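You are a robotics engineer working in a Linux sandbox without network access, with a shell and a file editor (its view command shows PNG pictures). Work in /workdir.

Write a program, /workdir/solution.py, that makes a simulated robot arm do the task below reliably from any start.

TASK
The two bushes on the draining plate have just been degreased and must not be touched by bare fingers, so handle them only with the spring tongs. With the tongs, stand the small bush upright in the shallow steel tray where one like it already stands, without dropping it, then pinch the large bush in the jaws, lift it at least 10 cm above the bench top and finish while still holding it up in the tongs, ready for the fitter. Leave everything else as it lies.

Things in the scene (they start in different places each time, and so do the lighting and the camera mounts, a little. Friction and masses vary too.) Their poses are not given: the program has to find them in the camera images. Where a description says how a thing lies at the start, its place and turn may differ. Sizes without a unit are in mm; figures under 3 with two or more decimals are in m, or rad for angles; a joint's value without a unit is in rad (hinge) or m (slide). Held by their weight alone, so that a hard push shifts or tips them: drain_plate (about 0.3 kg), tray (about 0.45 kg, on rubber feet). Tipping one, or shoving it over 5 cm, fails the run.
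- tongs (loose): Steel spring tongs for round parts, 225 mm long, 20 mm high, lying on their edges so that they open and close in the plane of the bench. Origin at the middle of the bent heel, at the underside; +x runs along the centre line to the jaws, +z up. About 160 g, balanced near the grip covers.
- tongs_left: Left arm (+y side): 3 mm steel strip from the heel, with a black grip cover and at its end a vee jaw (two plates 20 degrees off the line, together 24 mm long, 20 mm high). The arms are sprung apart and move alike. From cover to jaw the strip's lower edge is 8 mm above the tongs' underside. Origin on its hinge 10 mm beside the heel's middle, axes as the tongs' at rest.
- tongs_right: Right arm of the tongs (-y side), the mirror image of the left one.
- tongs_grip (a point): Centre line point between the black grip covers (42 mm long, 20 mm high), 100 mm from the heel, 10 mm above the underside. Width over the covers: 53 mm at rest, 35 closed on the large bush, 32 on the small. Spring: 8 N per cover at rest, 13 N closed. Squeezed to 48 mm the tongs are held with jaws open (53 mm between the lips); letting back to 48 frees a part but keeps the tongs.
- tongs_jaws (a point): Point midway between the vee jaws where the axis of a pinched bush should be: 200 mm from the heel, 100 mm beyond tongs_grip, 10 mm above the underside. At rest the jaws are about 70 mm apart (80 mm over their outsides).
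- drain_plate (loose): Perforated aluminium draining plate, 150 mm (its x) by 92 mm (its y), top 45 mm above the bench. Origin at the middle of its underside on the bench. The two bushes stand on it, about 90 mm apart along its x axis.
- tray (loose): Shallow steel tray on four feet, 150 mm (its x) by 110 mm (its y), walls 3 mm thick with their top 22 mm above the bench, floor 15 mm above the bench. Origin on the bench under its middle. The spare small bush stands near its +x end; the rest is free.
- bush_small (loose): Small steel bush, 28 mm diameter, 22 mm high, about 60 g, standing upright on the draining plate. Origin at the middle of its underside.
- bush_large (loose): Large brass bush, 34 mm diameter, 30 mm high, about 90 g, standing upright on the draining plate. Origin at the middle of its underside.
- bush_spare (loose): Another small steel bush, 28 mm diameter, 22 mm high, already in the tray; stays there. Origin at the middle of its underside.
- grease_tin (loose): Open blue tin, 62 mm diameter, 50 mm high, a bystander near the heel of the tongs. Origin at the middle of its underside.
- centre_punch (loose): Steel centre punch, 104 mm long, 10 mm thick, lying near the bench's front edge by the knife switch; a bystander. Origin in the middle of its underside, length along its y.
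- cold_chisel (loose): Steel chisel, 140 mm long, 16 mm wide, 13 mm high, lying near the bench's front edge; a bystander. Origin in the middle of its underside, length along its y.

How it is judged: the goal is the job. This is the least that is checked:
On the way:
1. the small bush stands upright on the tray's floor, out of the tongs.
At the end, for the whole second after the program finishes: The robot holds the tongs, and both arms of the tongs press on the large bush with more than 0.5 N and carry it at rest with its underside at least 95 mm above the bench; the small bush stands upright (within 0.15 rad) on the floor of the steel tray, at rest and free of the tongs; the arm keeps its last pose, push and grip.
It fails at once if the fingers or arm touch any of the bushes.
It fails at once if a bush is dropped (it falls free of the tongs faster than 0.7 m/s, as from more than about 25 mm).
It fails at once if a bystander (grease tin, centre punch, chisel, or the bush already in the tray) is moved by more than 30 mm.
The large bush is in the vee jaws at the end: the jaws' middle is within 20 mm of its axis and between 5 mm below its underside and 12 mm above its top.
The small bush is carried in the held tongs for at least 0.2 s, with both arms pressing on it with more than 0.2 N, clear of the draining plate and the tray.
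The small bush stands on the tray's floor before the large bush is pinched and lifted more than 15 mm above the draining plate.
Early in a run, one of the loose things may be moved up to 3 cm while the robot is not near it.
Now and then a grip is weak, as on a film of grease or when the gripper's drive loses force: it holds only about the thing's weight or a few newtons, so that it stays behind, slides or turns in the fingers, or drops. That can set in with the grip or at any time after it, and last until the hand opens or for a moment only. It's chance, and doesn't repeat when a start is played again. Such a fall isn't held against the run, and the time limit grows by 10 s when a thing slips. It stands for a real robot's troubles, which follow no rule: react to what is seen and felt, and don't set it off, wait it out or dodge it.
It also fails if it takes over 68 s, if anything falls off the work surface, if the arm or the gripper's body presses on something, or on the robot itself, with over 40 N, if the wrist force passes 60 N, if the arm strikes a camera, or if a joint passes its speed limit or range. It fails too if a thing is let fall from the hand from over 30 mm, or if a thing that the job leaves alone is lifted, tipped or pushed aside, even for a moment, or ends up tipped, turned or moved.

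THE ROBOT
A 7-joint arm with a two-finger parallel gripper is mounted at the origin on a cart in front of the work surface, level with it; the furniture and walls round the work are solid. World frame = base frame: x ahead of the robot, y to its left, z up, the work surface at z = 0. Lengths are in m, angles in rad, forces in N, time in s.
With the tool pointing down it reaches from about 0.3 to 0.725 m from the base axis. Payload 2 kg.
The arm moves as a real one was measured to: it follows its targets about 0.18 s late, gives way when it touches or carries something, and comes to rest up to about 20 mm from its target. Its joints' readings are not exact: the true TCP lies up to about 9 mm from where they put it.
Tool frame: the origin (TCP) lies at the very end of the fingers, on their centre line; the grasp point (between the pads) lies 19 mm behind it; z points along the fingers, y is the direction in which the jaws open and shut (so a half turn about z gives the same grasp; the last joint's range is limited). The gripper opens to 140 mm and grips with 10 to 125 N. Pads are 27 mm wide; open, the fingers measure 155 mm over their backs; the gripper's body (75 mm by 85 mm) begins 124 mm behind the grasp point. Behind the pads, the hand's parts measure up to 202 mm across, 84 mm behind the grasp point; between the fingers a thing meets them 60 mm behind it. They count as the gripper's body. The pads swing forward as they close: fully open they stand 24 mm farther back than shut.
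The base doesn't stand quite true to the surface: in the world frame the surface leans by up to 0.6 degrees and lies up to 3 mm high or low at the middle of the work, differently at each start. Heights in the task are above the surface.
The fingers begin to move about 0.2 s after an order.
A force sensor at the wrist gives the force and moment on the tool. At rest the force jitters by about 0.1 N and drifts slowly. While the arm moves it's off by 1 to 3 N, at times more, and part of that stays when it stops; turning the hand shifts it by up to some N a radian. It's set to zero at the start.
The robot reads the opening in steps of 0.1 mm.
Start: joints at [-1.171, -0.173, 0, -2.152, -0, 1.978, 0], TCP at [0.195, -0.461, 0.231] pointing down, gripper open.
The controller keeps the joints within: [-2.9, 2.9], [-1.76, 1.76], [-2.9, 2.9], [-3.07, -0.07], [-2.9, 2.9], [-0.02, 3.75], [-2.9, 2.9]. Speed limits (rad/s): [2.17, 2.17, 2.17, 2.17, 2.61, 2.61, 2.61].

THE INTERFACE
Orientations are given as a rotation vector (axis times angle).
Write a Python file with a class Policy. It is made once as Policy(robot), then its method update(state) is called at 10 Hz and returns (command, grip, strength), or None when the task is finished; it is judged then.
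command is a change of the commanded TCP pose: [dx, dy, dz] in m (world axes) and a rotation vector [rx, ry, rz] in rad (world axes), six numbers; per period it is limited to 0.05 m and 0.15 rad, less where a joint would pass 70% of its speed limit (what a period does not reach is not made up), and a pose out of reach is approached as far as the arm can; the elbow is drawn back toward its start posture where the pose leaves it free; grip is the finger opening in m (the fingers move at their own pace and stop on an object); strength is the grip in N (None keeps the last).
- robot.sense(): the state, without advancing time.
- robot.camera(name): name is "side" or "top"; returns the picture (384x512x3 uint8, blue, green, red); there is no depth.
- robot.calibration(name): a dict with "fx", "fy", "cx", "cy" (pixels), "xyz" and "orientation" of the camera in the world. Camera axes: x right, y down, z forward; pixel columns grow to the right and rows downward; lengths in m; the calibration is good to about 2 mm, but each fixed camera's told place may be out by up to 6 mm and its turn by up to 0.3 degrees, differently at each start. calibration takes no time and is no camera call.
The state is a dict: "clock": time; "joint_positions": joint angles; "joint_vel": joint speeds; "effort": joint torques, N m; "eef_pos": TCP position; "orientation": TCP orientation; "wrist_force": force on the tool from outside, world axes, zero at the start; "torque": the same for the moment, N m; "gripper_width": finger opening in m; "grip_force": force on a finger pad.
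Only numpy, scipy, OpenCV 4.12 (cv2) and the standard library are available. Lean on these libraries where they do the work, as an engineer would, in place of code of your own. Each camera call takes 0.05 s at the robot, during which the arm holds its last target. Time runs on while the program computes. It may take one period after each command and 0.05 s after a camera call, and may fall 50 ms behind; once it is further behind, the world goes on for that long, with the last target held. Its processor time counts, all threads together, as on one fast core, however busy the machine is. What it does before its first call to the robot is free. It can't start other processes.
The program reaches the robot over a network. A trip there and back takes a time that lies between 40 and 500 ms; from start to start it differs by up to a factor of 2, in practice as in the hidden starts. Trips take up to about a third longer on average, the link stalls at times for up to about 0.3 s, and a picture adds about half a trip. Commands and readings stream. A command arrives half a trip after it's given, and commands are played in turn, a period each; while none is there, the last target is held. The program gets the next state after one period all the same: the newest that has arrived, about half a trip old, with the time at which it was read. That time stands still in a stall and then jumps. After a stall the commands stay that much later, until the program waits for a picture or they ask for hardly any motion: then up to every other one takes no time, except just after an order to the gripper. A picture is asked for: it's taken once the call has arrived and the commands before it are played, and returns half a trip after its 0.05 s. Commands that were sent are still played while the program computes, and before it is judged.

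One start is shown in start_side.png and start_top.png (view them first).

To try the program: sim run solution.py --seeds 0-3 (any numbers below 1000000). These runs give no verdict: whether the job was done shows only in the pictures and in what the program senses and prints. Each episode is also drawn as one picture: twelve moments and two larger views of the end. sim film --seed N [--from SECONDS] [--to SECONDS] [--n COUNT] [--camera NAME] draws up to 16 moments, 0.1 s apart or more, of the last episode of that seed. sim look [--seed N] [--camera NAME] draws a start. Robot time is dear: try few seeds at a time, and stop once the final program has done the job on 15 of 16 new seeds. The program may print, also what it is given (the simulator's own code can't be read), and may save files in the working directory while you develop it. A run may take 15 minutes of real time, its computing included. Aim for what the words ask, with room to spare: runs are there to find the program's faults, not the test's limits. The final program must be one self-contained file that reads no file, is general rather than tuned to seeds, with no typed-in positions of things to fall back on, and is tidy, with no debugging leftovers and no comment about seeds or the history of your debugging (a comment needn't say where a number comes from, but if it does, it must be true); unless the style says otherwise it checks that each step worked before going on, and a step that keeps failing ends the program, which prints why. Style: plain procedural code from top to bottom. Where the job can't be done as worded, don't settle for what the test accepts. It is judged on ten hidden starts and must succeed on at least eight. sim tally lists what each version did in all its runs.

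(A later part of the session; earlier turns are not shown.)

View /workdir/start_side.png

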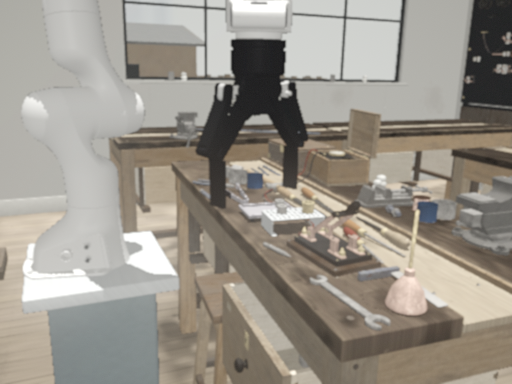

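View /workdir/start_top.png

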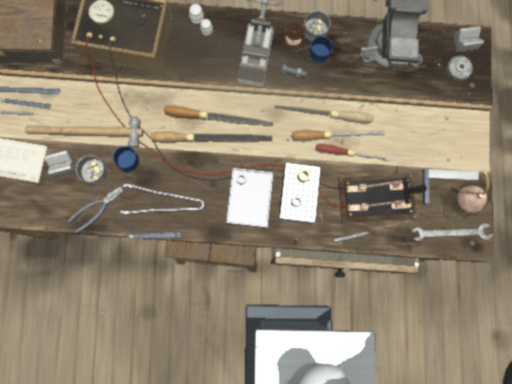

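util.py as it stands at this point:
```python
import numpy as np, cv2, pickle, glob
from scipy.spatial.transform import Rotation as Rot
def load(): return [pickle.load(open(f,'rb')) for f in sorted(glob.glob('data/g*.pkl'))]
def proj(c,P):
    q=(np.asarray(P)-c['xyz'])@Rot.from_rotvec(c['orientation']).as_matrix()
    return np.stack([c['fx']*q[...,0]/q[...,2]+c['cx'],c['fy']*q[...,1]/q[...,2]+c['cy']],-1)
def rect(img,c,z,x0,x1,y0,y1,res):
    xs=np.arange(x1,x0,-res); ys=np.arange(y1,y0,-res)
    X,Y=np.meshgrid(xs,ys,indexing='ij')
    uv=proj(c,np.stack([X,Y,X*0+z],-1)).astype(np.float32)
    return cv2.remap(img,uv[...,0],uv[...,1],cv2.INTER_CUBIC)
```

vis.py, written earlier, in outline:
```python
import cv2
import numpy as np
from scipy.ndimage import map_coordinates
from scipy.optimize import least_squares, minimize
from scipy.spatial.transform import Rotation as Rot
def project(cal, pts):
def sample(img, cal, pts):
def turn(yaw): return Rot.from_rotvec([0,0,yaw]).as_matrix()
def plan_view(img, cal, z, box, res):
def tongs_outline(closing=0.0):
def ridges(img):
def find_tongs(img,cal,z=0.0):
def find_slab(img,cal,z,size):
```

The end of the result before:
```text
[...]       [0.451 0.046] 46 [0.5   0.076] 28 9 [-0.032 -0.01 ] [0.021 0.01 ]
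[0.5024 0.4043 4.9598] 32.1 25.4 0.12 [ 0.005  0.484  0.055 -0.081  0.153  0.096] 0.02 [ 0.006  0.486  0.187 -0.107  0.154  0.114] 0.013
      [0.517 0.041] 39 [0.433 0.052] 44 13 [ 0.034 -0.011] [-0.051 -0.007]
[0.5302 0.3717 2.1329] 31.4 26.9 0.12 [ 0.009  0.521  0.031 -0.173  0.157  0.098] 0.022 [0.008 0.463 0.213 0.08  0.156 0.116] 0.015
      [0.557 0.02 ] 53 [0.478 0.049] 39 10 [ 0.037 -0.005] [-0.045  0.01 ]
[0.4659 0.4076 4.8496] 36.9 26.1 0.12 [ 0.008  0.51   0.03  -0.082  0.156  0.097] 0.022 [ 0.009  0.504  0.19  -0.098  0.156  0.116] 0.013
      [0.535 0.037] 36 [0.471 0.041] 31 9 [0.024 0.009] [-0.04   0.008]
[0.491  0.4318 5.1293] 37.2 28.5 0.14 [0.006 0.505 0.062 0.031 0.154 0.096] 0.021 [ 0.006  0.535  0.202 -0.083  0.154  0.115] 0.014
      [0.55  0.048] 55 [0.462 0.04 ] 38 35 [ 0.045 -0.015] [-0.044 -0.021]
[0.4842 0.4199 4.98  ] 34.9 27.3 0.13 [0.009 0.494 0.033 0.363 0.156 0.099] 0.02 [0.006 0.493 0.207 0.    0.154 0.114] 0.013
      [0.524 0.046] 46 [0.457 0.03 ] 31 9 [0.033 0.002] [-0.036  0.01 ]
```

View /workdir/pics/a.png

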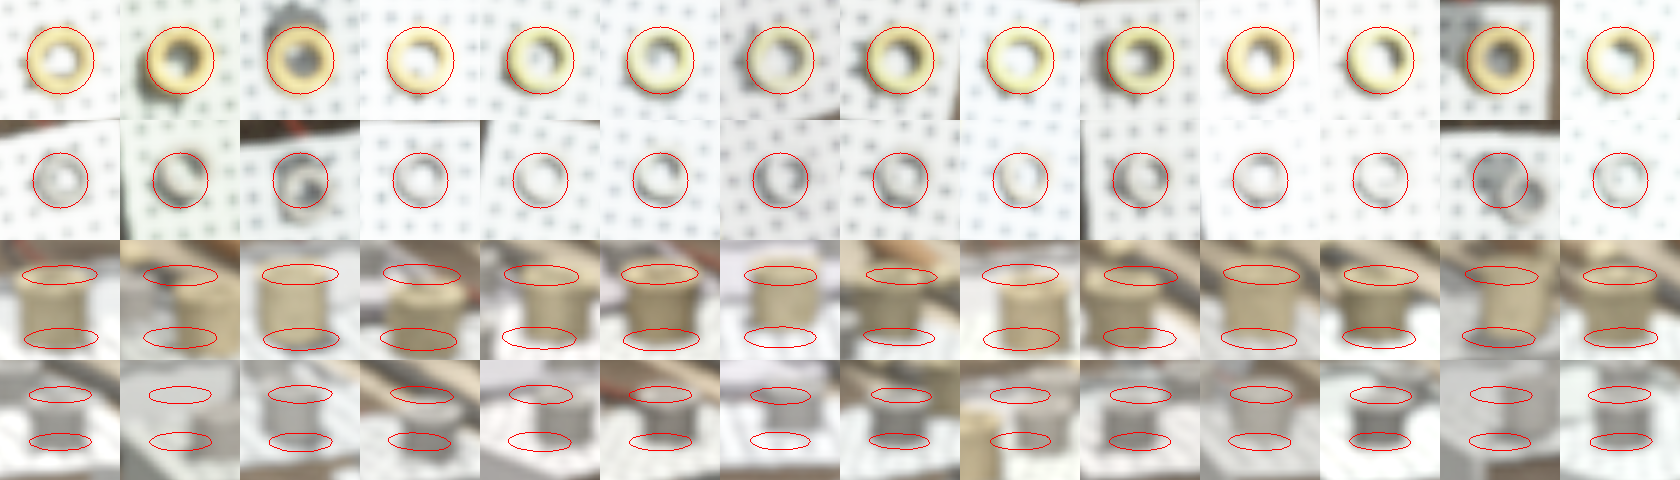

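```bash
cd /workdir; cat > t3.py <<'E'
from util import load
from vis import *
import time
D=load(); ims=[]
def ringscore(g,cal,C,z,ro,ri):
    a=np.linspace(0,2*np.pi,24,endpoint=False); u=np.c_[np.cos(a),np.sin(a),0*a]
    P=np.c_[C,np.full(len(C),z)][:,None]
    s=lambda r:sample(g,cal,P+r*u)
    face=s((ro+ri)/2); out=s(ro+.003); inn=s(ri-.003)
    med=face.mean(1,keepdims=True)
    return np.sqrt(np.abs(out-med)).mean(1)+.5*np.sqrt(np.abs(inn-med)).mean(1)-1.5*np.sqrt(np.abs(face-med).mean(1))
for d in D:
    img,cal=d['top'],d['top_cal']
    pl=find_slab(img,cal,.045,(.15,.092))[0]
    sc,box=find_ring(img,cal,pl[1:3],pl[3],(.15,.092),.075,.017,True)
    _,v,_,l=cv2.minMaxLoc(sc); L=np.array([box[0],box[2]])+np.array(l)*.001
    G=np.mgrid[-.062:.062:.001,-.032:.032:.001].reshape(2,-1).T@turn(pl[3])[:2,:2].T+pl[1:3]
    G=G[np.linalg.norm(G-L,axis=1)>.045]
    g=img.mean(2).astype(np.float32)
    s=ringscore(g,cal,G,.067,.014,.008)
    S=G[s.argmax()]; print(S.round(4),s.max().round(2),s[np.linalg.norm(G-S,axis=1)>.006].max().round(2), np.linalg.norm(S-L).round(3))
    P=S
    v=plan_view(img,cal,.067,(P[0]-.03,P[0]+.02999,P[1]-.03,P[1]+.02999),.00025)
    v=np.clip((v.astype(float)-110)*255/145,0,255).astype(np.uint8)
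    for r in(14,8): cv2.circle(v,(120,120),r*4,(0,0,255))
    ims.append(v)
cv2.imwrite('pics/a.png',np.vstack([np.hstack(ims[:7]),np.hstack(ims[7:])]))
E
python3 t3.py
```

View /workdir/pics/a.png

```text
[ 0.5289 -0.0073] 4.67 4.48 0.102
[0.4752 0.0338] 5.75 3.31 0.069
[0.4944 0.0024] 5.47 3.86 0.065
[ 0.545 -0.022] 5.27 4.17 0.102
[0.4758 0.0031] 4.37 3.34 0.063
[0.4976 0.0177] 5.11 3.89 0.064
[0.5188 0.0478] 4.83 3.56 0.066
[0.5157 0.035 ] 4.89 3.85 0.06
[0.5057 0.0723] 3.75 3.74 0.06
[0.4419 0.0499] 4.25 3.0 0.076
[0.4799 0.043 ] 4.16 3.67 0.081
[ 0.5653 -0.0062] 4.04 3.94 0.053
[0.4753 0.0473] 4.42 3.48 0.075
[0.4618 0.0258] 3.51 3.32 0.066
```

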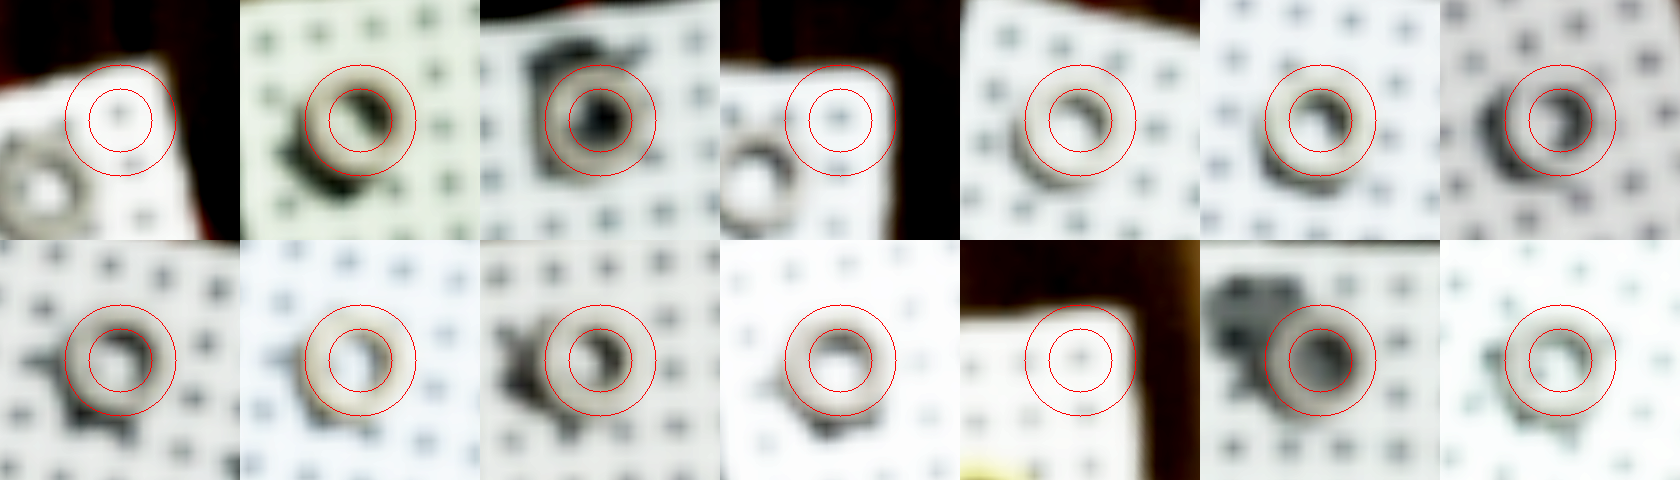

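```bash
cd /workdir; cat > exp_head.py <<'E'

import pickle,time,os
DOWN=Rot.from_rotvec([np.pi,0,0]).as_matrix()
def tool(yaw,pitch=0): return turn(yaw)@Rot.from_rotvec([0,pitch,0]).as_matrix()@DOWN
class Policy:
    def __init__(s,robot):
        s.r=robot; s.log=[]; s.pics=[]; s.g=None; s.grip=.08; s.strength=20; s.tag=''
        s.b=np.zeros(3); s.br=np.zeros(3)
    def update(s,st):
        s.st=st
        if s.g is None:
            s.p=st['eef_pos'].copy(); s.R=Rot.from_rotvec(st['orientation']).as_matrix()
            s.pose=np.r_[s.p,np.arctan2(s.R[1,0],s.R[0,0]),0]
            s.g=s.job()
        try: next(s.g)
        except StopIteration:
            pickle.dump((s.log,s.pics,{n:s.r.calibration(n) for n in('top','side')}),open('data/e%d.pkl'%(time.time_ns()//10**6%10**8),'wb')); return None
        p=s.pose[:3]+s.b; R=Rot.from_rotvec(s.br).as_matrix()@tool(*s.pose[3:])
        c=np.r_[p-s.p,Rot.from_matrix(R@s.R.T).as_rotvec()]; s.p,s.R=p,R
        s.log.append(dict(st,pose=s.pose.copy(),b=s.b.copy(),br=s.br.copy(),grip=s.grip,tag=s.tag))
        return c,s.grip,s.strength
    def move(s,goal,T):
        a=s.pose.copy(); n=int(round(T*10))
        for i in range(1,n+1):
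            u=i/n; s.pose=a+(np.array(goal)-a)*(u*u*(3-2*u)); yield
    def wait(s,T):
        for i in range(int(T*10)): yield
    def err(s):
        return s.pose[:3]-s.st['eef_pos'], Rot.from_matrix(tool(*s.pose[3:])@Rot.from_rotvec(s.st['orientation']).as_matrix().T).as_rotvec()
    def settle(s,T,k=.15):
        yield from s.wait(.5)
        for i in range(int(T*10)):
            e,er=s.err(); s.b=s.b+k*e; s.br=s.br+k*er; yield
    def pic(s):
        t=s.r.camera('top'); u=s.r.camera('side'); s.pics.append((s.tag,t,u,s.r.sense())); return t
E
cat > exp1_job.py <<'E'
    def job(s):
        img=s.pic(); cal=s.r.calibration('top')
        p=find_tongs(img,cal)[0]; yaw=(p[2]+2)%(2*np.pi)-2
        pl=find_slab(img,cal,.045,(.15,.092))[0]
        sc,box=find_ring(img,cal,pl[1:3],pl[3],(.15,.092),.075,.017,True)
        _,v,_,l=cv2.minMaxLoc(sc); L=np.array([box[0],box[2]])+np.array(l)*.001
        s.tag='go'
        yield from s.move([.42,-.1,.25,-1.3,0],1.8)
        yield from s.move([*p[:2],.12,yaw,0],2.2)
        yield from s.wait(1.0); s.tag='settle'
        yield from s.settle(1.5); s.pic()
        s.tag='down'
        yield from s.move([*p[:2],.025,yaw,0],1.2)
        yield from s.settle(1.5); s.pic()
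        s.tag='touch'; f0=s.st['wrist_force'][2]
        while s.st['wrist_force'][2]-f0<4 and s.pose[2]>-.03:
            s.pose[2]-=.0015; yield
        z=s.st['eef_pos'][2]; print('touch',z)
        s.tag='back'
        yield from s.move([*p[:2],z+.003,yaw,0],.4)
        yield from s.settle(1.0)
        s.tag='grip'; s.grip=.048
        yield from s.wait(1.5); s.pic()
        s.tag='lift'
        yield from s.move([*p[:2],.095,yaw,0],1.2)
        yield from s.settle(1.); s.pic()
        s.tag='over'
        yield from s.move([L[0],L[1]+.1,.095,-np.pi/2,0],2)
        yield from s.settle(1.5); s.pic()
        s.tag='pitch'
        yield from s.move([L[0],L[1]+.097,.095-.026,-np.pi/2,-.26],1)
        yield from s.settle(1.); s.pic()
        s.tag='pitch2'
        yield from s.move([L[0],L[1]+.097,.095+.026,-np.pi/2,.26],1.5)
        yield from s.settle(1.); s.pic()
        s.tag='back'
        yield from s.move([L[0],L[1]+.1,.095,-np.pi/2,0],1)
        yield from s.settle(1.)
        s.tag='steps'
        for d in([.003,0,0],[-.003,0,0],[0,.003,0],[0,0,.003],[0,0,-.003]):
            s.pose[:3]+=d; yield from s.wait(.8)
E
cat vis.py exp_head.py exp1_job.py > exp1.py
sed -i 's/.095-.026,-np.pi\/2,-.26/.12,-np.pi\/2,-.26/' exp1.py
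sim run exp1.py --seeds 0; ls data pics
cat > showlog.py <<'E'
import pickle,glob,sys,numpy as np
from scipy.spatial.transform import Rotation as Rot
np.set_printoptions(precision=1,suppress=True,linewidth=200,floatmode='fixed')
log,pics,cal=pickle.load(open(sorted(glob.glob('data/e*.pkl'))[-1],'rb'))
for l in log:
    y,p=l['pose'][3:]
    R=Rot.from_euler('ZYX',[y,p,np.pi]); er=(Rot.from_rotvec(l['orientation'])*R.inv()).as_rotvec()
    print('%5.2f'%l['clock'],l['tag'],'z%.0f'%(l['pose'][2]*1e3),(l['eef_pos']-l['pose'][:3])*1e3,'b',l['b']*1e3,'r',(er*1e3).round().astype(int),(l['br']*1e3).round().astype(int),'F',l['wrist_force'],(l['torque']*1e3).round().astype(int),'%.1f %.1f'%(l['gripper_width']*1e3,l['grip_force']))
E
python3 showlog.py | sed 's/  */ /g' | tail -n +30 | head -175
```

```text
seed 0: ran (38.53 s, 0.08 s of it while the program computed)
  peaks (forces smoothed over 0.04 s; joint_speed as a share of its limit): {'wrist_N': 5.14, 'joint_speed': 0.45}
  printed:
    touch 0.0010441824391132504
seed 0 drawn, picture: /workdir/pics/film_15_0.png
1 run
data:
e15196195.pkl
g4828062547_869.pkl
g4828093347_870.pkl
g4859191897_929.pkl
g4859357443_930.pkl
g4860040981_932.pkl
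g4860058129_938.pkl
g4872511406_964.pkl
g4874583911_967.pkl
g4876294989_970.pkl
g4880372938_973.pkl
g4885224708_996.pkl
g4889199482_1002.pkl
g4889958935_999.pkl
g4892845264_1010.pkl

pics:
a.png
b.png
c.png
film_15_0.png
look_1.png
look_2.png
 3.27 go z176 [ -20.8 -129.1 35.3] b [0.0 0.0 0.0] r [-23 9 74] [0 0 0] F [ 1.2 -0.6 0.9] [ 21 -116 -2] 80.0 0.0
 3.37 go z167 [ -23.4 -130.3 33.4] b [0.0 0.0 0.0] r [-24 5 72] [0 0 0] F [ 0.6 -1.6 -0.7] [ 29 -79 -3] 80.0 0.0
 3.47 go z159 [ -26.3 -128.8 32.0] b [0.0 0.0 0.0] r [-21 2 69] [0 0 0] F [ 0.4 -0.2 -0.5] [ 97 -58 -7] 80.0 0.0
 3.57 go z151 [ -27.9 -127.5 31.6] b [0.0 0.0 0.0] r [-26 -1 67] [0 0 0] F [ 0.6 -1.7 -0.6] [ 83 -63 -5] 80.0 0.0
 3.67 go z144 [ -28.3 -124.6 31.6] b [0.0 0.0 0.0] r [-32 -6 65] [0 0 0] F [ 0.2 -0.3 -0.7] [108 -70 -6] 80.0 0.0
 3.77 go z137 [ -27.8 -119.3 31.3] b [0.0 0.0 0.0] r [-37 -10 63] [0 0 0] F [ 1.0 -0.8 0.1] [128 -54 4] 80.0 0.0
 3.87 go z131 [ -26.5 -111.3 30.3] b [0.0 0.0 0.0] r [-38 -13 60] [0 0 0] F [ 1.5 0.3 -0.8] [166 -46 -6] 80.0 0.0
 3.97 go z127 [-24.7 -99.8 28.3] b [0.0 0.0 0.0] r [-35 -13 56] [0 0 0] F [ 0.6 -0.2 -0.8] [132 -69 -5] 80.0 0.0
 4.07 go z123 [-22.2 -84.0 25.0] b [0.0 0.0 0.0] r [-27 -12 51] [0 0 0] F [ 0.9 -0.4 1.0] [159 -68 -2] 80.0 0.0
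 4.17 go z121 [-18.5 -65.5 19.9] b [0.0 0.0 0.0] r [-17 -12 45] [0 0 0] F [ 0.9 -1.1 -0.2] [158 -84 -6] 80.0 0.0
 4.27 go z120 [-14.4 -45.0 13.1] b [0.0 0.0 0.0] r [-7 -9 37] [0 0 0] F [ 1.4 -0.6 0.0] [ 136 -116 2] 80.0 0.0
 4.37 go z120 [-10.8 -25.5 5.9] b [0.0 0.0 0.0] r [ 2 -7 29] [0 0 0] F [ 0.5 0.5 -1.0] [ 134 -114 -11] 80.0 0.0
 4.47 go z120 [ -8.1 -10.9 -0.0] b [0.0 0.0 0.0] r [ 8 -3 24] [0 0 0] F [ 1.4 1.1 -0.9] [ 142 -153 -4] 80.0 0.0
 4.57 go z120 [-6.2 -2.5 -4.1] b [0.0 0.0 0.0] r [10 0 22] [0 0 0] F [ 1.5 0.6 -1.0] [ 133 -117 -2] 80.0 0.0
 4.67 go z120 [-3.6 0.0 -5.9] b [0.0 0.0 0.0] r [ 7 -2 21] [0 0 0] F [ 1.0 -0.3 -0.8] [ 84 -110 -9] 80.0 0.0
 4.77 go z120 [-0.7 -0.6 -6.0] b [0.0 0.0 0.0] r [ 3 -7 20] [0 0 0] F [ 0.8 -0.8 -0.3] [ 49 -106 11] 80.0 0.0
 4.87 go z120 [ 1.6 -1.2 -6.0] b [0.0 0.0 0.0] r [ -1 -10 17] [0 0 0] F [ 1.2 -0.7 -0.1] [ 34 -114 3] 80.0 0.0
 4.97 go z120 [ 2.5 -1.1 -6.5] b [0.0 0.0 0.0] r [ -2 -11 13] [0 0 0] F [ 1.1 -0.4 -0.2] [ 27 -89 -8] 80.0 0.0
 5.07 go z120 [ 2.7 -0.7 -7.3] b [0.0 0.0 0.0] r [ -3 -10 8] [0 0 0] F [ 1.2 -0.7 -0.5] [ 41 -87 -3] 80.0 0.0
 5.17 go z120 [ 2.7 -0.3 -8.0] b [0.0 0.0 0.0] r [-4 -9 4] [0 0 0] F [ 0.7 -1.1 -0.4] [ 39 -99 -5] 80.0 0.0
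 5.27 go z120 [ 2.7 0.2 -8.7] b [0.0 0.0 0.0] r [-5 -9 0] [0 0 0] F [ 1.2 -0.9 -0.1] [ 50 -109 -5] 80.0 0.0
 5.37 settle z120 [ 2.8 0.6 -9.3] b [0.0 0.0 0.0] r [-6 -8 -4] [0 0 0] F [ 1.1 -0.4 -0.1] [ 48 -110 -5] 80.0 0.0
 5.47 settle z120 [ 2.9 0.8 -9.8] b [0.0 0.0 0.0] r [-7 -7 -7] [0 0 0] F [ 1.1 -0.5 -0.2] [ 44 -97 -14] 80.0 0.0
 5.57 settle z120 [ 3.0 0.9 -10.0] b [0.0 0.0 0.0] r [-7 -7 -8] [0 0 0] F [ 1.1 -0.7 -0.2] [ 41 -114 -18] 80.0 0.0
 5.67 settle z120 [ 3.1 0.8 -10.0] b [0.0 0.0 0.0] r [-8 -7 -8] [0 0 0] F [ 1.3 -0.6 -0.1] [ 47 -110 -4] 80.0 0.0
 5.77 settle z120 [ 3.1 0.6 -9.8] b [0.0 0.0 0.0] r [-9 -7 -9] [0 0 0] F [ 1.3 -0.6 -0.2] [ 53 -104 4] 80.0 0.0
 5.87 settle z120 [ 3.1 0.5 -9.7] b [-0.5 -0.1 1.5] r [-9 -7 -9] [1 1 1] F [ 1.3 -0.6 -0.2] [ 57 -124 -5] 80.0 0.0
 5.97 settle z120 [ 3.1 0.3 -9.5] b [-0.9 -0.1 2.9] r [-10 -7 -9] [3 2 3] F [ 1.4 -0.7 -0.1] [ 51 -105 -8] 80.0 0.0
 6.07 settle z120 [ 3.0 0.2 -9.5] b [-1.4 -0.2 4.3] r [-10 -7 -9] [4 3 4] F [ 1.3 -0.4 -0.2] [ 52 -112 1] 80.0 0.0
 6.17 settle z120 [ 2.9 0.4 -9.0] b [-1.8 -0.2 5.7] r [-9 -6 -8] [6 4 5] F [ 1.1 -0.4 -0.3] [ 50 -113 -6] 80.0 0.0
 6.27 settle z120 [ 2.9 0.6 -8.0] b [-2.2 -0.3 6.9] r [-8 -6 -7] [7 5 6] F [ 1.0 -0.7 -0.6] [ 42 -105 14] 80.0 0.0
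 6.37 settle z120 [ 3.0 1.0 -6.5] b [-2.7 -0.4 7.8] r [-5 -7 -6] [8 6 7] F [ 1.3 -0.5 -0.4] [ 44 -118 -1] 80.0 0.0
 6.47 settle z120 [ 3.3 1.4 -4.8] b [-3.2 -0.7 8.5] r [-3 -7 -5] [8 7 8] F [ 1.0 -0.5 -0.2] [ 36 -108 -1] 80.0 0.0
 6.57 settle z120 [ 3.4 1.6 -3.3] b [-3.7 -0.9 9.0] r [-1 -7 -4] [8 8 8] F [ 0.9 -0.7 -0.5] [ 37 -118 16] 80.0 0.0
 6.67 settle z120 [ 3.2 1.6 -2.1] b [-4.2 -1.1 9.4] r [ 0 -7 -3] [8 9 9] F [ 1.5 -0.3 -0.3] [ 38 -117 0] 80.0 0.0
 6.77 settle z120 [ 2.8 1.4 -1.1] b [-4.6 -1.3 9.5] r [ 1 -6 -2] [ 8 10 9] F [ 1.1 -0.4 -0.4] [ 40 -96 -2] 80.0 0.0
 6.87 settle z120 [ 2.5 1.3 -0.3] b [-5.0 -1.5 9.6] r [ 1 -5 -1] [ 8 11 9] F [ 1.1 -0.1 -0.3] [ 41 -122 -3] 80.0 0.0
 6.97 settle z120 [2.1 1.1 0.1] b [-5.3 -1.7 9.5] r [ 1 -4 -1] [ 8 12 9] F [ 1.0 -0.3 -0.3] [ 47 -107 2] 80.0 0.0
 7.07 settle z120 [1.8 1.0 0.4] b [-5.5 -1.9 9.5] r [ 0 -4 0] [ 8 12 9] F [ 1.0 -0.3 -0.3] [ 39 -113 4] 80.0 0.0
 7.17 settle z120 [1.5 0.8 0.5] b [-5.8 -2.0 9.4] r [ 0 -3 0] [ 8 12 9] F [ 1.1 -0.0 -0.1] [ 45 -112 7] 80.0 0.0
 7.27 settle z120 [1.3 0.7 0.6] b [-6.0 -2.1 9.3] r [ 0 -2 0] [ 8 13 9] F [ 1.0 -0.0 -0.5] [ 49 -114 4] 80.0 0.0
 7.37 down z118 [1.2 0.6 2.4] b [-6.0 -2.1 9.3] r [ 0 -2 0] [ 8 13 9] F [ 1.2 -0.2 -0.4] [ 37 -117 -1] 80.0 0.0
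 7.78 down z113 [0.9 0.6 7.5] b [-6.0 -2.1 9.3] r [-1 -1 0] [ 8 13 9] F [ 1.5 -0.1 -0.6] [ 38 -133 -3] 80.0 0.0
 7.88 down z105 [ 0.9 0.6 15.3] b [-6.0 -2.1 9.3] r [-1 -1 0] [ 8 13 9] F [ 1.4 -0.3 -0.3] [ 50 -113 1] 80.0 0.0
 7.98 down z95 [ 0.9 0.4 25.0] b [-6.0 -2.1 9.3] r [-1 -1 0] [ 8 13 9] F [ 1.3 -0.3 -0.5] [ 45 -124 8] 80.0 0.0
 8.08 down z84 [ 1.0 -0.1 35.7] b [-6.0 -2.1 9.3] r [-2 -1 0] [ 8 13 9] F [1.8 0.1 0.1] [ 67 -165 10] 80.0 0.0
 8.18 down z72 [-0.6 -1.8 45.0] b [-6.0 -2.1 9.3] r [-6 3 0] [ 8 13 9] F [1.4 0.0 0.5] [ 57 -150 5] 80.0 0.0
 8.28 down z61 [-3.8 -4.8 51.1] b [-6.0 -2.1 9.3] r [-14 10 0] [ 8 13 9] F [ 1.4 -0.4 0.2] [ 30 -121 -8] 80.0 0.0
 8.38 down z50 [-5.9 -6.5 53.5] b [-6.0 -2.1 9.3] r [-19 15 0] [ 8 13 9] F [ 0.6 -0.7 0.9] [ 56 -130 -1] 80.0 0.0
 8.48 down z40 [-6.6 -6.8 51.9] b [-6.0 -2.1 9.3] r [-20 16 1] [ 8 13 9] F [ 1.1 -0.8 0.6] [ 60 -164 4] 80.0 0.0
 8.58 down z32 [-6.9 -6.9 46.8] b [-6.0 -2.1 9.3] r [-20 18 1] [ 8 13 9] F [ 1.2 -0.5 -0.9] [ 66 -154 -12] 80.0 0.0
 8.68 down z27 [-7.0 -6.9 39.2] b [-6.0 -2.1 9.3] r [-20 19 1] [ 8 13 9] F [ 1.3 -0.9 -1.0] [ 73 -159 6] 80.0 0.0
 8.78 down z25 [-7.1 -6.9 29.5] b [-6.0 -2.1 9.3] r [-20 20 1] [ 8 13 9] F [ 2.3 -0.4 -0.5] [ 63 -159 10] 80.0 0.0
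 8.88 down z25 [-7.2 -7.0 20.0] b [-6.0 -2.1 9.3] r [-21 21 1] [ 8 13 9] F [ 1.1 -0.3 -1.0] [ 76 -165 3] 80.0 0.0
 8.98 down z25 [-7.2 -7.1 12.9] b [-6.0 -2.1 9.3] r [-21 21 1] [ 8 13 9] F [ 1.0 -0.9 -0.3] [ 77 -178 -4] 80.0 0.0
 9.08 down z25 [-7.2 -7.0 8.7] b [-6.0 -2.1 9.3] r [-22 22 1] [ 8 13 9] F [ 0.6 -0.9 -0.5] [ 80 -174 -6] 80.0 0.0
 9.18 down z25 [-7.2 -7.0 7.4] b [-6.0 -2.1 9.3] r [-22 22 1] [ 8 13 9] F [ 1.1 -0.5 -0.5] [ 80 -162 5] 80.0 0.0
 9.28 down z25 [-7.2 -6.8 7.4] b [-6.0 -2.1 9.3] r [-22 22 1] [ 8 13 9] F [ 1.1 -0.5 -0.1] [ 73 -169 -4] 80.0 0.0
 9.38 down z25 [-7.2 -6.7 7.3] b [-4.9 -1.1 8.2] r [-22 22 1] [11 9 9] F [ 1.3 -0.4 -0.1] [ 72 -170 0] 80.0 0.0
 9.45 down z25 [-7.2 -6.7 7.3] b [-3.8 -0.1 7.1] r [-21 22 1] [14 6 9] F [ 1.1 -0.5 -0.1] [ 71 -158 3] 80.0 0.0
 9.58 down z25 [-7.1 -6.6 7.2] b [-2.7 0.9 6.1] r [-21 22 1] [18 3 9] F [ 1.1 -0.6 -0.2] [ 73 -147 -4] 80.0 0.0
 9.68 down z25 [-6.4 -6.0 7.3] b [-1.8 1.8 4.9] r [-20 20 1] [20 0 9] F [ 1.2 -1.0 0.1] [ 54 -161 -10] 80.0 0.0
 9.78 down z25 [-5.2 -4.9 7.5] b [-1.0 2.6 3.8] r [-16 17 1] [23 -3 9] F [ 1.1 -0.8 -0.2] [ 56 -161 -6] 80.0 0.0
 9.88 down z25 [-4.2 -3.9 7.3] b [-0.4 3.1 2.7] r [-13 13 1] [25 -5 8] F [ 1.0 -0.8 -0.1] [ 47 -154 4] 80.0 0.0
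 9.98 down z25 [-3.3 -3.0 6.6] b [0.1 3.6 1.7] r [-10 10 1] [26 -6 8] F [ 0.8 -0.6 -0.1] [ 35 -147 -8] 80.0 0.0
10.08 down z25 [-2.5 -2.3 5.4] b [0.5 3.9 0.9] r [-7 7 1] [27 -7 8] F [ 1.2 -0.2 -0.1] [ 55 -140 -7] 80.0 0.0
10.18 down z25 [-1.9 -1.7 4.1] b [0.8 4.2 0.3] r [-5 5 1] [28 -8 8] F [ 1.3 -0.2 -0.2] [ 54 -138 -5] 80.0 0.0
10.28 down z25 [-1.4 -1.2 2.8] b [ 1.0 4.4 -0.1] r [-3 4 0] [29 -8 8] F [ 1.2 -0.8 -0.2] [ 28 -132 -5] 80.0 0.0
10.38 down z25 [-0.9 -0.7 1.8] b [ 1.1 4.5 -0.4] r [-2 3 0] [29 -9 8] F [ 1.1 -0.5 -0.2] [ 34 -121 5] 80.0 0.0
10.48 down z25 [-0.6 -0.5 0.9] b [ 1.2 4.5 -0.5] r [-1 2 0] [29 -9 8] F [ 1.4 -0.3 -0.1] [ 41 -118 9] 80.0 0.0
10.58 down z25 [-0.3 -0.2 0.4] b [ 1.3 4.6 -0.6] r [0 1 0] [29 -9 8] F [ 1.2 -0.4 -0.1] [ 48 -124 1] 80.0 0.0
10.68 down z25 [-0.2 -0.1 0.0] b [ 1.3 4.6 -0.6] r [0 1 0] [29 -9 8] F [ 1.4 -0.4 0.1] [ 37 -138 -8] 80.0 0.0
10.78 down z25 [-0.1 0.1 -0.2] b [ 1.3 4.6 -0.6] r [0 0 0] [29 -9 8] F [ 1.1 -0.6 0.1] [ 25 -135 -3] 80.0 0.0
10.88 touch z23 [0.0 0.1 1.3] b [ 1.3 4.6 -0.6] r [0 0 0] [29 -9 8] F [ 1.1 -0.4 0.2] [ 31 -125 -3] 80.0 0.0
11.31 touch z22 [0.1 0.2 2.7] b [ 1.3 4.6 -0.6] r [0 0 0] [29 -9 8] F [ 1.1 -0.4 -0.1] [ 35 -116 10] 80.0 0.0
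11.41 touch z20 [0.1 0.2 4.2] b [ 1.3 4.6 -0.6] r [0 0 0] [29 -9 8] F [ 1.2 -0.5 -0.1] [ 30 -115 0] 80.0 0.0
11.51 touch z19 [0.1 0.2 5.3] b [ 1.3 4.6 -0.6] r [1 0 0] [29 -9 8] F [ 1.2 -0.4 -0.2] [ 33 -125 -2] 80.0 0.0
11.61 touch z17 [0.1 0.2 5.7] b [ 1.3 4.6 -0.6] r [ 1 -1 0] [29 -9 8] F [ 1.0 -0.4 0.1] [ 38 -120 4] 80.0 0.0
11.71 touch z16 [0.1 0.2 5.7] b [ 1.3 4.6 -0.6] r [1 0 0] [29 -9 8] F [ 1.3 -0.5 0.1] [ 37 -127 -4] 80.0 0.0
11.81 touch z14 [-0.0 0.1 5.4] b [ 1.3 4.6 -0.6] r [1 0 0] [29 -9 8] F [ 1.3 -0.5 -0.1] [ 39 -133 2] 80.0 0.0
11.91 touch z13 [-0.0 0.2 5.2] b [ 1.3 4.6 -0.6] r [1 0 0] [29 -9 8] F [ 1.7 -0.5 0.0] [ 24 -129 3] 80.0 0.0
12.00 touch z11 [-0.0 0.2 5.2] b [ 1.3 4.6 -0.6] r [1 0 0] [29 -9 8] F [ 1.5 -0.7 -0.4] [ 33 -133 -11] 80.0 0.0
12.11 touch z10 [-0.0 0.2 5.1] b [ 1.3 4.6 -0.6] r [1 0 0] [29 -9 8] F [ 1.4 -0.5 -0.1] [ 27 -130 11] 80.0 0.0
12.21 touch z8 [-0.0 0.2 5.1] b [ 1.3 4.6 -0.6] r [1 0 0] [29 -9 8] F [ 1.3 -0.6 -0.1] [ 32 -123 -9] 80.0 0.0
12.31 touch z7 [-0.0 0.3 5.2] b [ 1.3 4.6 -0.6] r [1 0 0] [29 -9 8] F [ 1.1 -0.2 -0.1] [ 42 -110 -7] 80.0 0.0
12.41 touch z5 [-0.0 0.3 5.2] b [ 1.3 4.6 -0.6] r [1 0 0] [29 -9 8] F [ 0.8 -0.1 -0.2] [ 40 -112 2] 80.0 0.0
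12.51 touch z4 [-0.1 0.3 5.2] b [ 1.3 4.6 -0.6] r [1 0 0] [29 -9 8] F [ 1.4 0.1 -0.2] [ 34 -130 5] 80.0 0.0
12.61 touch z2 [-0.1 0.3 5.2] b [ 1.3 4.6 -0.6] r [1 0 0] [29 -9 8] F [ 1.3 -0.0 0.0] [ 30 -123 -2] 80.0 0.0
12.71 touch z1 [-0.1 0.3 5.2] b [ 1.3 4.6 -0.6] r [1 0 0] [29 -9 8] F [ 1.3 -0.5 0.0] [ 33 -127 1] 80.0 0.0
12.81 touch z-1 [-0.1 0.3 5.1] b [ 1.3 4.6 -0.6] r [1 0 0] [29 -9 8] F [ 1.5 0.1 -0.1] [ 42 -139 -2] 80.0 0.0
12.91 touch z-2 [-0.1 0.4 5.1] b [ 1.3 4.6 -0.6] r [1 0 0] [29 -9 8] F [ 1.3 -0.6 -0.1] [ 26 -127 -6] 80.0 0.0
13.01 touch z-4 [-0.1 0.4 5.1] b [ 1.3 4.6 -0.6] r [1 0 0] [29 -9 8] F [ 1.6 -0.8 0.1] [ 39 -130 14] 80.0 0.0
13.11 back z-2 [0.0 0.4 3.4] b [ 1.3 4.6 -0.6] r [2 0 0] [29 -9 8] F [-0.2 -1.5 4.3] [-382 368 -43] 80.0 2.2
13.21 back z0 [0.0 0.5 0.8] b [ 1.3 4.6 -0.6] r [1 0 0] [29 -9 8] F [-0.3 -1.9 4.4] [-427 299 -53] 80.0 2.1
13.30 back z3 [ 0.0 0.4 -1.8] b [ 1.3 4.6 -0.6] r [1 0 0] [29 -9 8] F [-0.3 -2.0 4.5] [-436 285 -59] 80.0 2.3
13.41 back z4 [ 0.0 0.4 -3.0] b [ 1.3 4.6 -0.6] r [1 0 0] [29 -9 8] F [-0.4 -1.9 4.6] [-412 279 -56] 80.0 2.3
13.51 back z4 [ 0.0 0.4 -3.0] b [ 1.3 4.6 -0.6] r [1 0 0] [29 -9 8] F [-0.3 -1.8 4.7] [-403 263 -55] 80.0 2.4
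13.61 back z4 [ 0.0 0.5 -3.0] b [ 1.3 4.6 -0.6] r [ 1 0 -1] [29 -9 8] F [-0.1 -1.6 3.8] [-346 228 -36] 80.0 1.9
13.71 back z4 [-0.0 0.5 -3.0] b [ 1.3 4.6 -0.6] r [ 1 0 -1] [29 -9 8] F [ 0.0 -1.6 3.4] [-331 197 -25] 80.0 1.7
13.81 back z4 [-0.0 0.5 -3.0] b [ 1.3 4.6 -0.6] r [ 1 0 -1] [29 -9 8] F [-0.0 -1.5 3.3] [-327 190 -29] 80.0 1.7
13.90 back z4 [-0.0 0.5 -3.0] b [ 1.3 4.6 -0.6] r [ 1 0 -1] [29 -9 8] F [ 0.0 -1.6 3.4] [-318 191 -37] 80.0 1.7
14.00 back z4 [-0.0 0.5 -3.0] b [ 1.3 4.5 -0.1] r [ 1 0 -1] [29 -9 8] F [ 0.1 -1.5 3.4] [-318 191 -46] 80.0 1.7
14.11 back z4 [-0.0 0.5 -3.0] b [1.3 4.4 0.3] r [ 1 0 -1] [29 -9 8] F [ 0.0 -1.5 3.4] [-314 183 -33] 80.0 1.7
14.21 back z4 [-0.0 0.5 -3.0] b [1.3 4.4 0.8] r [ 1 0 -1] [28 -9 8] F [ 0.1 -1.5 3.3] [-314 185 -35] 80.0 1.6
14.31 back z4 [-0.0 0.5 -3.0] b [1.3 4.3 1.2] r [ 1 0 -1] [28 -9 9] F [ 0.1 -1.5 3.1] [-296 190 -29] 80.0 1.5
14.41 back z4 [ 0.0 0.5 -3.0] b [1.3 4.2 1.7] r [ 1 0 -1] [28 -9 9] F [-0.0 -1.5 2.9] [-304 195 -49] 80.0 1.4
14.51 back z4 [ 0.0 0.5 -2.9] b [1.3 4.1 2.1] r [ 1 0 -1] [28 -9 9] F [ 0.1 -1.4 2.7] [-289 213 -29] 80.0 1.3
14.61 back z4 [ 0.0 0.5 -2.9] b [1.3 4.1 2.6] r [ 1 0 -1] [28 -9 9] F [ 0.0 -1.5 2.5] [-294 216 -29] 80.0 1.2
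14.71 back z4 [ 0.0 0.5 -2.9] b [1.3 4.0 3.0] r [1 0 0] [28 -9 9] F [ 0.1 -1.5 2.2] [-291 225 -44] 80.0 1.1
14.81 back z4 [ 0.0 0.5 -2.9] b [1.3 3.9 3.4] r [1 0 0] [27 -9 9] F [ 0.2 -1.4 2.0] [-286 242 -36] 80.0 1.0
14.91 back z4 [ 0.0 0.5 -2.9] b [1.3 3.9 3.9] r [1 0 0] [27 -9 9] F [ 0.0 -1.4 1.8] [-281 240 -30] 80.0 0.9
15.01 grip z4 [ 0.1 0.5 -2.9] b [1.3 3.9 3.9] r [1 0 0] [27 -9 9] F [-0.0 -1.4 1.7] [-274 253 -32] 80.0 0.8
15.11 grip z4 [ 0.1 0.5 -2.9] b [1.3 3.9 3.9] r [1 0 0] [27 -9 9] F [ 0.1 -1.4 1.3] [-272 255 -21] 80.0 0.7
15.21 grip z4 [ 0.1 0.5 -2.9] b [1.3 3.9 3.9] r [1 0 0] [27 -9 9] F [ 0.0 -1.5 1.3] [-272 242 -34] 80.0 0.7
15.31 grip z4 [ 1.1 0.7 -2.5] b [1.3 3.9 3.9] r [ 2 -3 0] [27 -9 9] F [ 3.5 -1.0 2.4] [ -264 -1098 -213] 76.1 1.2
15.41 grip z4 [5.5 0.8 0.6] b [1.3 3.9 3.9] r [ 6 -10 0] [27 -9 9] F [ 3.0 -2.5 3.1] [ -425 -1085 -80] 51.6 10.0
15.51 grip z4 [5.6 0.9 1.1] b [1.3 3.9 3.9] r [ 7 -11 0] [27 -9 9] F [ 0.8 -0.9 -0.5] [-10 9 -20] 48.4 9.8
15.61 grip z4 [5.4 1.2 1.1] b [1.3 3.9 3.9] r [ 7 -11 0] [27 -9 9] F [ 1.4 -1.0 0.2] [-122 -153 -4] 48.4 10.0
15.71 grip z4 [5.3 1.3 1.1] b [1.3 3.9 3.9] r [ 7 -11 1] [27 -9 9] F [ 1.8 -1.0 0.8] [-195 -216 8] 48.4 10.1
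15.81 grip z4 [5.3 1.3 1.1] b [1.3 3.9 3.9] r [ 7 -11 1] [27 -9 9] F [ 1.8 -1.3 0.6] [-222 -227 -5] 48.4 10.1
15.91 grip z4 [5.3 1.3 1.1] b [1.3 3.9 3.9] r [ 7 -11 1] [27 -9 9] F [ 1.7 -1.0 0.5] [-224 -220 -13] 48.4 10.0
16.01 grip z4 [5.3 1.3 1.1] b [1.3 3.9 3.9] r [ 7 -11 1] [27 -9 9] F [ 1.8 -1.1 0.6] [-222 -237 -3] 48.4 10.0
16.11 grip z4 [5.3 1.3 1.1] b [1.3 3.9 3.9] r [ 7 -11 1] [27 -9 9] F [ 1.8 -1.2 0.5] [-214 -233 1] 48.4 10.0
16.21 grip z4 [5.3 1.3 1.1] b [1.3 3.9 3.9] r [ 7 -11 1] [27 -9 9] F [ 1.7 -1.1 0.5] [-231 -236 -9] 48.4 10.0
16.31 grip z4 [5.3 1.3 1.1] b [1.3 3.9 3.9] r [ 7 -11 1] [27 -9 9] F [ 1.8 -1.3 0.6] [-224 -229 -1] 48.4 10.0
16.40 grip z4 [5.3 1.3 1.1] b [1.3 3.9 3.9] r [ 7 -11 1] [27 -9 9] F [ 1.7 -1.2 0.5] [-222 -243 -3] 48.4 10.0
16.51 lift z6 [ 5.3 1.3 -0.7] b [1.3 3.9 3.9] r [ 7 -11 1] [27 -9 9] F [ 1.8 -1.1 0.5] [-229 -239 -7] 48.4 10.0
16.98 lift z11 [ 5.3 1.3 -5.6] b [1.3 3.9 3.9] r [ 7 -11 1] [27 -9 9] F [ 1.8 -1.2 0.5] [-220 -244 -3] 48.4 10.0
17.07 lift z18 [ 5.3 1.3 -13.1] b [1.3 3.9 3.9] r [ 7 -11 1] [27 -9 9] F [ 1.8 -1.0 0.5] [-230 -232 8] 48.4 10.0
17.18 lift z28 [ 5.3 1.3 -22.5] b [1.3 3.9 3.9] r [ 7 -11 1] [27 -9 9] F [ 1.8 -1.1 0.4] [-215 -231 -2] 48.4 10.0
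17.27 lift z38 [ 5.2 1.6 -33.0] b [1.3 3.9 3.9] r [ 7 -11 1] [27 -9 9] F [ 1.4 -0.7 -1.9] [ -9 -119 -3] 48.4 9.8
17.38 lift z50 [ 5.0 2.7 -42.9] b [1.3 3.9 3.9] r [ 9 -12 1] [27 -9 9] F [ 1.1 -0.9 -2.9] [ 12 -71 -5] 48.4 9.9
17.48 lift z61 [ 6.1 4.4 -49.6] b [1.3 3.9 3.9] r [ 13 -16 2] [27 -9 9] F [ 1.6 -0.1 -3.3] [ 59 -99 -7] 48.4 9.9
17.57 lift z71 [ 6.3 4.8 -52.0] b [1.3 3.9 3.9] r [ 14 -18 2] [27 -9 9] F [ 0.9 0.3 -3.5] [ 42 -74 -5] 48.4 9.9
17.68 lift z81 [ 6.2 4.5 -50.1] b [1.3 3.9 3.9] r [ 14 -19 2] [27 -9 9] F [ 0.5 0.4 -2.3] [ 30 -75 -3] 48.4 9.9
17.77 lift z88 [ 6.2 4.2 -44.7] b [1.3 3.9 3.9] r [ 14 -20 2] [27 -9 9] F [ 0.9 -0.0 -2.2] [ 45 -75 0] 48.4 9.9
17.88 lift z93 [ 6.2 4.1 -36.9] b [1.3 3.9 3.9] r [ 14 -20 2] [27 -9 9] F [ 1.6 0.1 -2.1] [ 39 -81 -4] 48.4 9.9
17.98 lift z95 [ 6.2 3.8 -27.4] b [1.3 3.9 3.9] r [ 15 -21 1] [27 -9 9] F [ 0.7 0.0 -0.9] [ 13 -69 -1] 48.4 9.9
18.07 lift z95 [ 6.0 3.6 -18.2] b [1.3 3.9 3.9] r [ 15 -22 1] [27 -9 9] F [ 1.2 0.3 -1.2] [ 39 -70 0] 48.4 9.9
18.18 lift z95 [ 5.9 3.5 -11.5] b [1.3 3.9 3.9] r [ 15 -22 1] [27 -9 9] F [ 1.1 -0.6 -1.9] [ 23 -69 -10] 48.4 9.9
18.27 lift z95 [ 5.8 3.4 -7.6] b [1.3 3.9 3.9] r [ 15 -23 1] [27 -9 9] F [ 1.2 -0.6 -1.4] [ 18 -79 -8] 48.4 9.9
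18.38 lift z95 [ 5.7 3.4 -6.6] b [1.3 3.9 3.9] r [ 15 -23 1] [27 -9 9] F [ 1.2 -0.7 -1.5] [ 3 -73 -6] 48.4 9.9
18.48 lift z95 [ 5.6 3.3 -6.7] b [1.3 3.9 3.9] r [ 15 -22 1] [27 -9 9] F [ 1.4 -0.8 -1.8] [ 15 -87 0] 48.4 9.9
18.57 lift z95 [ 5.5 3.2 -6.7] b [0.4 3.4 4.9] r [ 15 -22 1] [25 -6 9] F [ 1.3 -0.8 -1.7] [ 11 -82 -12] 48.4 9.9
18.68 lift z95 [ 5.5 3.2 -6.7] b [-0.4 2.9 5.9] r [ 15 -22 1] [23 -2 9] F [ 1.4 -0.7 -1.7] [ 15 -73 -11] 48.4 9.9
18.77 lift z95 [ 5.4 3.2 -6.7] b [-1.2 2.4 6.9] r [ 15 -22 1] [20 1 9] F [ 1.4 -0.7 -1.6] [ 15 -96 -17] 48.4 9.9
18.88 lift z95 [ 4.7 2.7 -6.9] b [-1.9 2.0 7.9] r [ 13 -20 1] [19 4 8] F [ 1.4 -0.5 -1.9] [ 21 -90 -2] 48.4 9.9
18.98 lift z95 [ 3.7 2.0 -6.8] b [-2.4 1.7 8.9] r [ 11 -17 1] [17 6 8] F [ 1.3 -0.8 -2.1] [ 24 -86 -6] 48.4 9.9
19.07 lift z95 [ 2.9 1.4 -6.1] b [-2.9 1.5 9.8] r [ 8 -13 1] [16 8 8] F [ 1.3 -0.8 -2.1] [ 22 -103 -3] 48.4 9.9
19.18 lift z95 [ 2.3 1.1 -5.2] b [-3.2 1.4 10.6] r [ 6 -10 0] [15 10 8] F [ 1.2 -0.1 -1.7] [ 41 -109 2] 48.4 9.9
19.27 lift z95 [ 1.8 0.8 -4.1] b [-3.5 1.2 11.2] r [ 4 -8 0] [14 11 8] F [ 1.1 -0.3 -1.9] [ 55 -121 -8] 48.4 9.9
19.38 lift z95 [ 1.5 0.7 -3.1] b [-3.7 1.1 11.7] r [ 3 -6 0] [14 12 8] F [ 0.9 -0.5 -2.4] [ 48 -106 -3] 48.4 9.9
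19.48 lift z95 [ 1.2 0.6 -2.3] b [-3.9 1.0 12.0] r [ 2 -4 0] [13 13 8] F [ 1.2 -0.4 -2.1] [ 61 -121 -2] 48.4 9.9
19.57 over z95 [ 1.3 2.4 -1.6] b [-3.9 1.0 12.0] r [ 1 -3 0] [13 13 8] F [ 1.6 -0.2 -1.8] [ 69 -141 2] 48.4 9.9
19.99 over z95 [ 1.8 7.8 -0.6] b [-3.9 1.0 12.0] r [ 0 -1 1] [13 13 8] F [ 1.5 -0.2 -1.7] [ 63 -148 6] 48.4 9.9
20.09 over z95 [ 3.0 16.4 -0.6] b [-3.9 1.0 12.0] r [ 0 -1 2] [13 13 8] F [ 1.4 -0.1 -1.7] [ 72 -140 -1] 48.4 9.9
20.19 over z95 [ 4.9 27.5 -0.6] b [-3.9 1.0 12.0] r [ 0 -1 4] [13 13 8] F [ 1.3 -0.0 -1.6] [ 109 -110 -4] 48.4 9.9
20.29 over z95 [ 7.9 39.7 -0.3] b [-3.9 1.0 12.0] r [-1 -1 6] [13 13 8] F [ 1.0 0.1 -1.8] [115 -96 4] 48.4 9.9
20.39 over z95 [11.7 51.5 0.3] b [-3.9 1.0 12.0] r [-2 -1 9] [13 13 8] F [ 1.6 0.6 -1.4] [ 179 -172 0] 48.4 9.9
20.49 over z95 [14.1 60.5 0.3] b [-3.9 1.0 12.0] r [-7 1 11] [13 13 8] F [ 0.9 0.4 -2.0] [ 191 -177 7] 48.4 9.9
20.59 over z95 [14.9 66.6 0.4] b [-3.9 1.0 12.0] r [-13 7 12] [13 13 8] F [ 2.1 0.4 -2.4] [ 216 -180 1] 48.4 9.9
20.69 over z95 [15.0 70.0 0.8] b [-3.9 1.0 12.0] r [-19 14 13] [13 13 8] F [ 2.1 0.4 -2.6] [ 188 -190 -8] 48.4 9.9
20.79 over z95 [14.6 71.3 1.8] b [-3.9 1.0 12.0] r [-25 22 14] [13 13 8] F [ 1.0 -0.6 -1.8] [ 149 -186 -8] 48.4 9.9
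20.89 over z95 [14.9 71.9 2.8] b [-3.9 1.0 12.0] r [-27 26 14] [13 13 8] F [ 1.7 -0.8 -2.2] [ 156 -201 0] 48.4 9.9
20.99 over z95 [15.2 71.4 3.4] b [-3.9 1.0 12.0] r [-28 28 14] [13 13 8] F [ 1.2 -1.1 -1.6] [ 146 -218 -3] 48.4 9.9
21.09 over z95 [15.0 69.6 3.7] b [-3.9 1.0 12.0] r [-28 30 14] [13 13 8] F [ 2.3 -0.4 -2.1] [ 145 -224 5] 48.4 9.9
21.19 over z95 [14.2 66.6 3.9] b [-3.9 1.0 12.0] r [-28 32 13] [13 13 8] F [ 1.9 -0.4 -1.2] [ 139 -223 2] 48.4 9.9
21.29 over z95 [12.9 62.3 4.0] b [-3.9 1.0 12.0] r [-27 34 12] [13 13 8] F [ 1.1 0.6 -2.2] [ 129 -228 -5] 48.4 9.9
21.39 over z95 [11.2 56.8 4.2] b [-3.9 1.0 12.0] r [-26 37 10] [13 13 8] F [ 1.0 -0.1 -2.3] [ 85 -233 6] 48.4 9.9
21.49 over z95 [ 9.1 50.1 4.5] b [-3.9 1.0 12.0] r [-23 39 8] [13 13 8] F [ 0.7 -0.6 -2.4] [ 86 -226 3] 48.4 9.9
21.59 over z95 [ 6.8 42.2 4.8] b [-3.9 1.0 12.0] r [-20 41 5] [13 13 8] F [ 1.1 -0.3 -2.2] [ 42 -238 0] 48.4 9.9
21.69 over z95 [ 4.2 33.2 5.1] b [-3.9 1.0 12.0] r [-17 43 2] [13 13 8] F [ 0.7 -0.6 -1.5] [ 41 -237 -1] 48.4 9.9
21.79 over z95 [ 1.4 22.8 5.4] b [-3.9 1.0 12.0] r [-13 44 0] [13 13 8] F [ 1.3 -0.1 -1.5] [ 24 -243 15] 48.4 9.9
21.89 over z95 [-1.2 13.2 5.6] b [-3.9 1.0 12.0] r [-11 45 -3] [13 13 8] F [ 1.5 -1.6 -1.9] [ -7 -239 6] 48.4 9.9
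21.99 over z95 [-3.4 6.4 5.9] b [-3.9 1.0 12.0] r [-8 45 -5] [13 13 8] F [ 1.1 -1.1 -1.5] [ -12 -215 3] 48.4 9.9
Exception ignored on flushing sys.stdout:
BrokenPipeError: [Errno 32] Broken pipe
```

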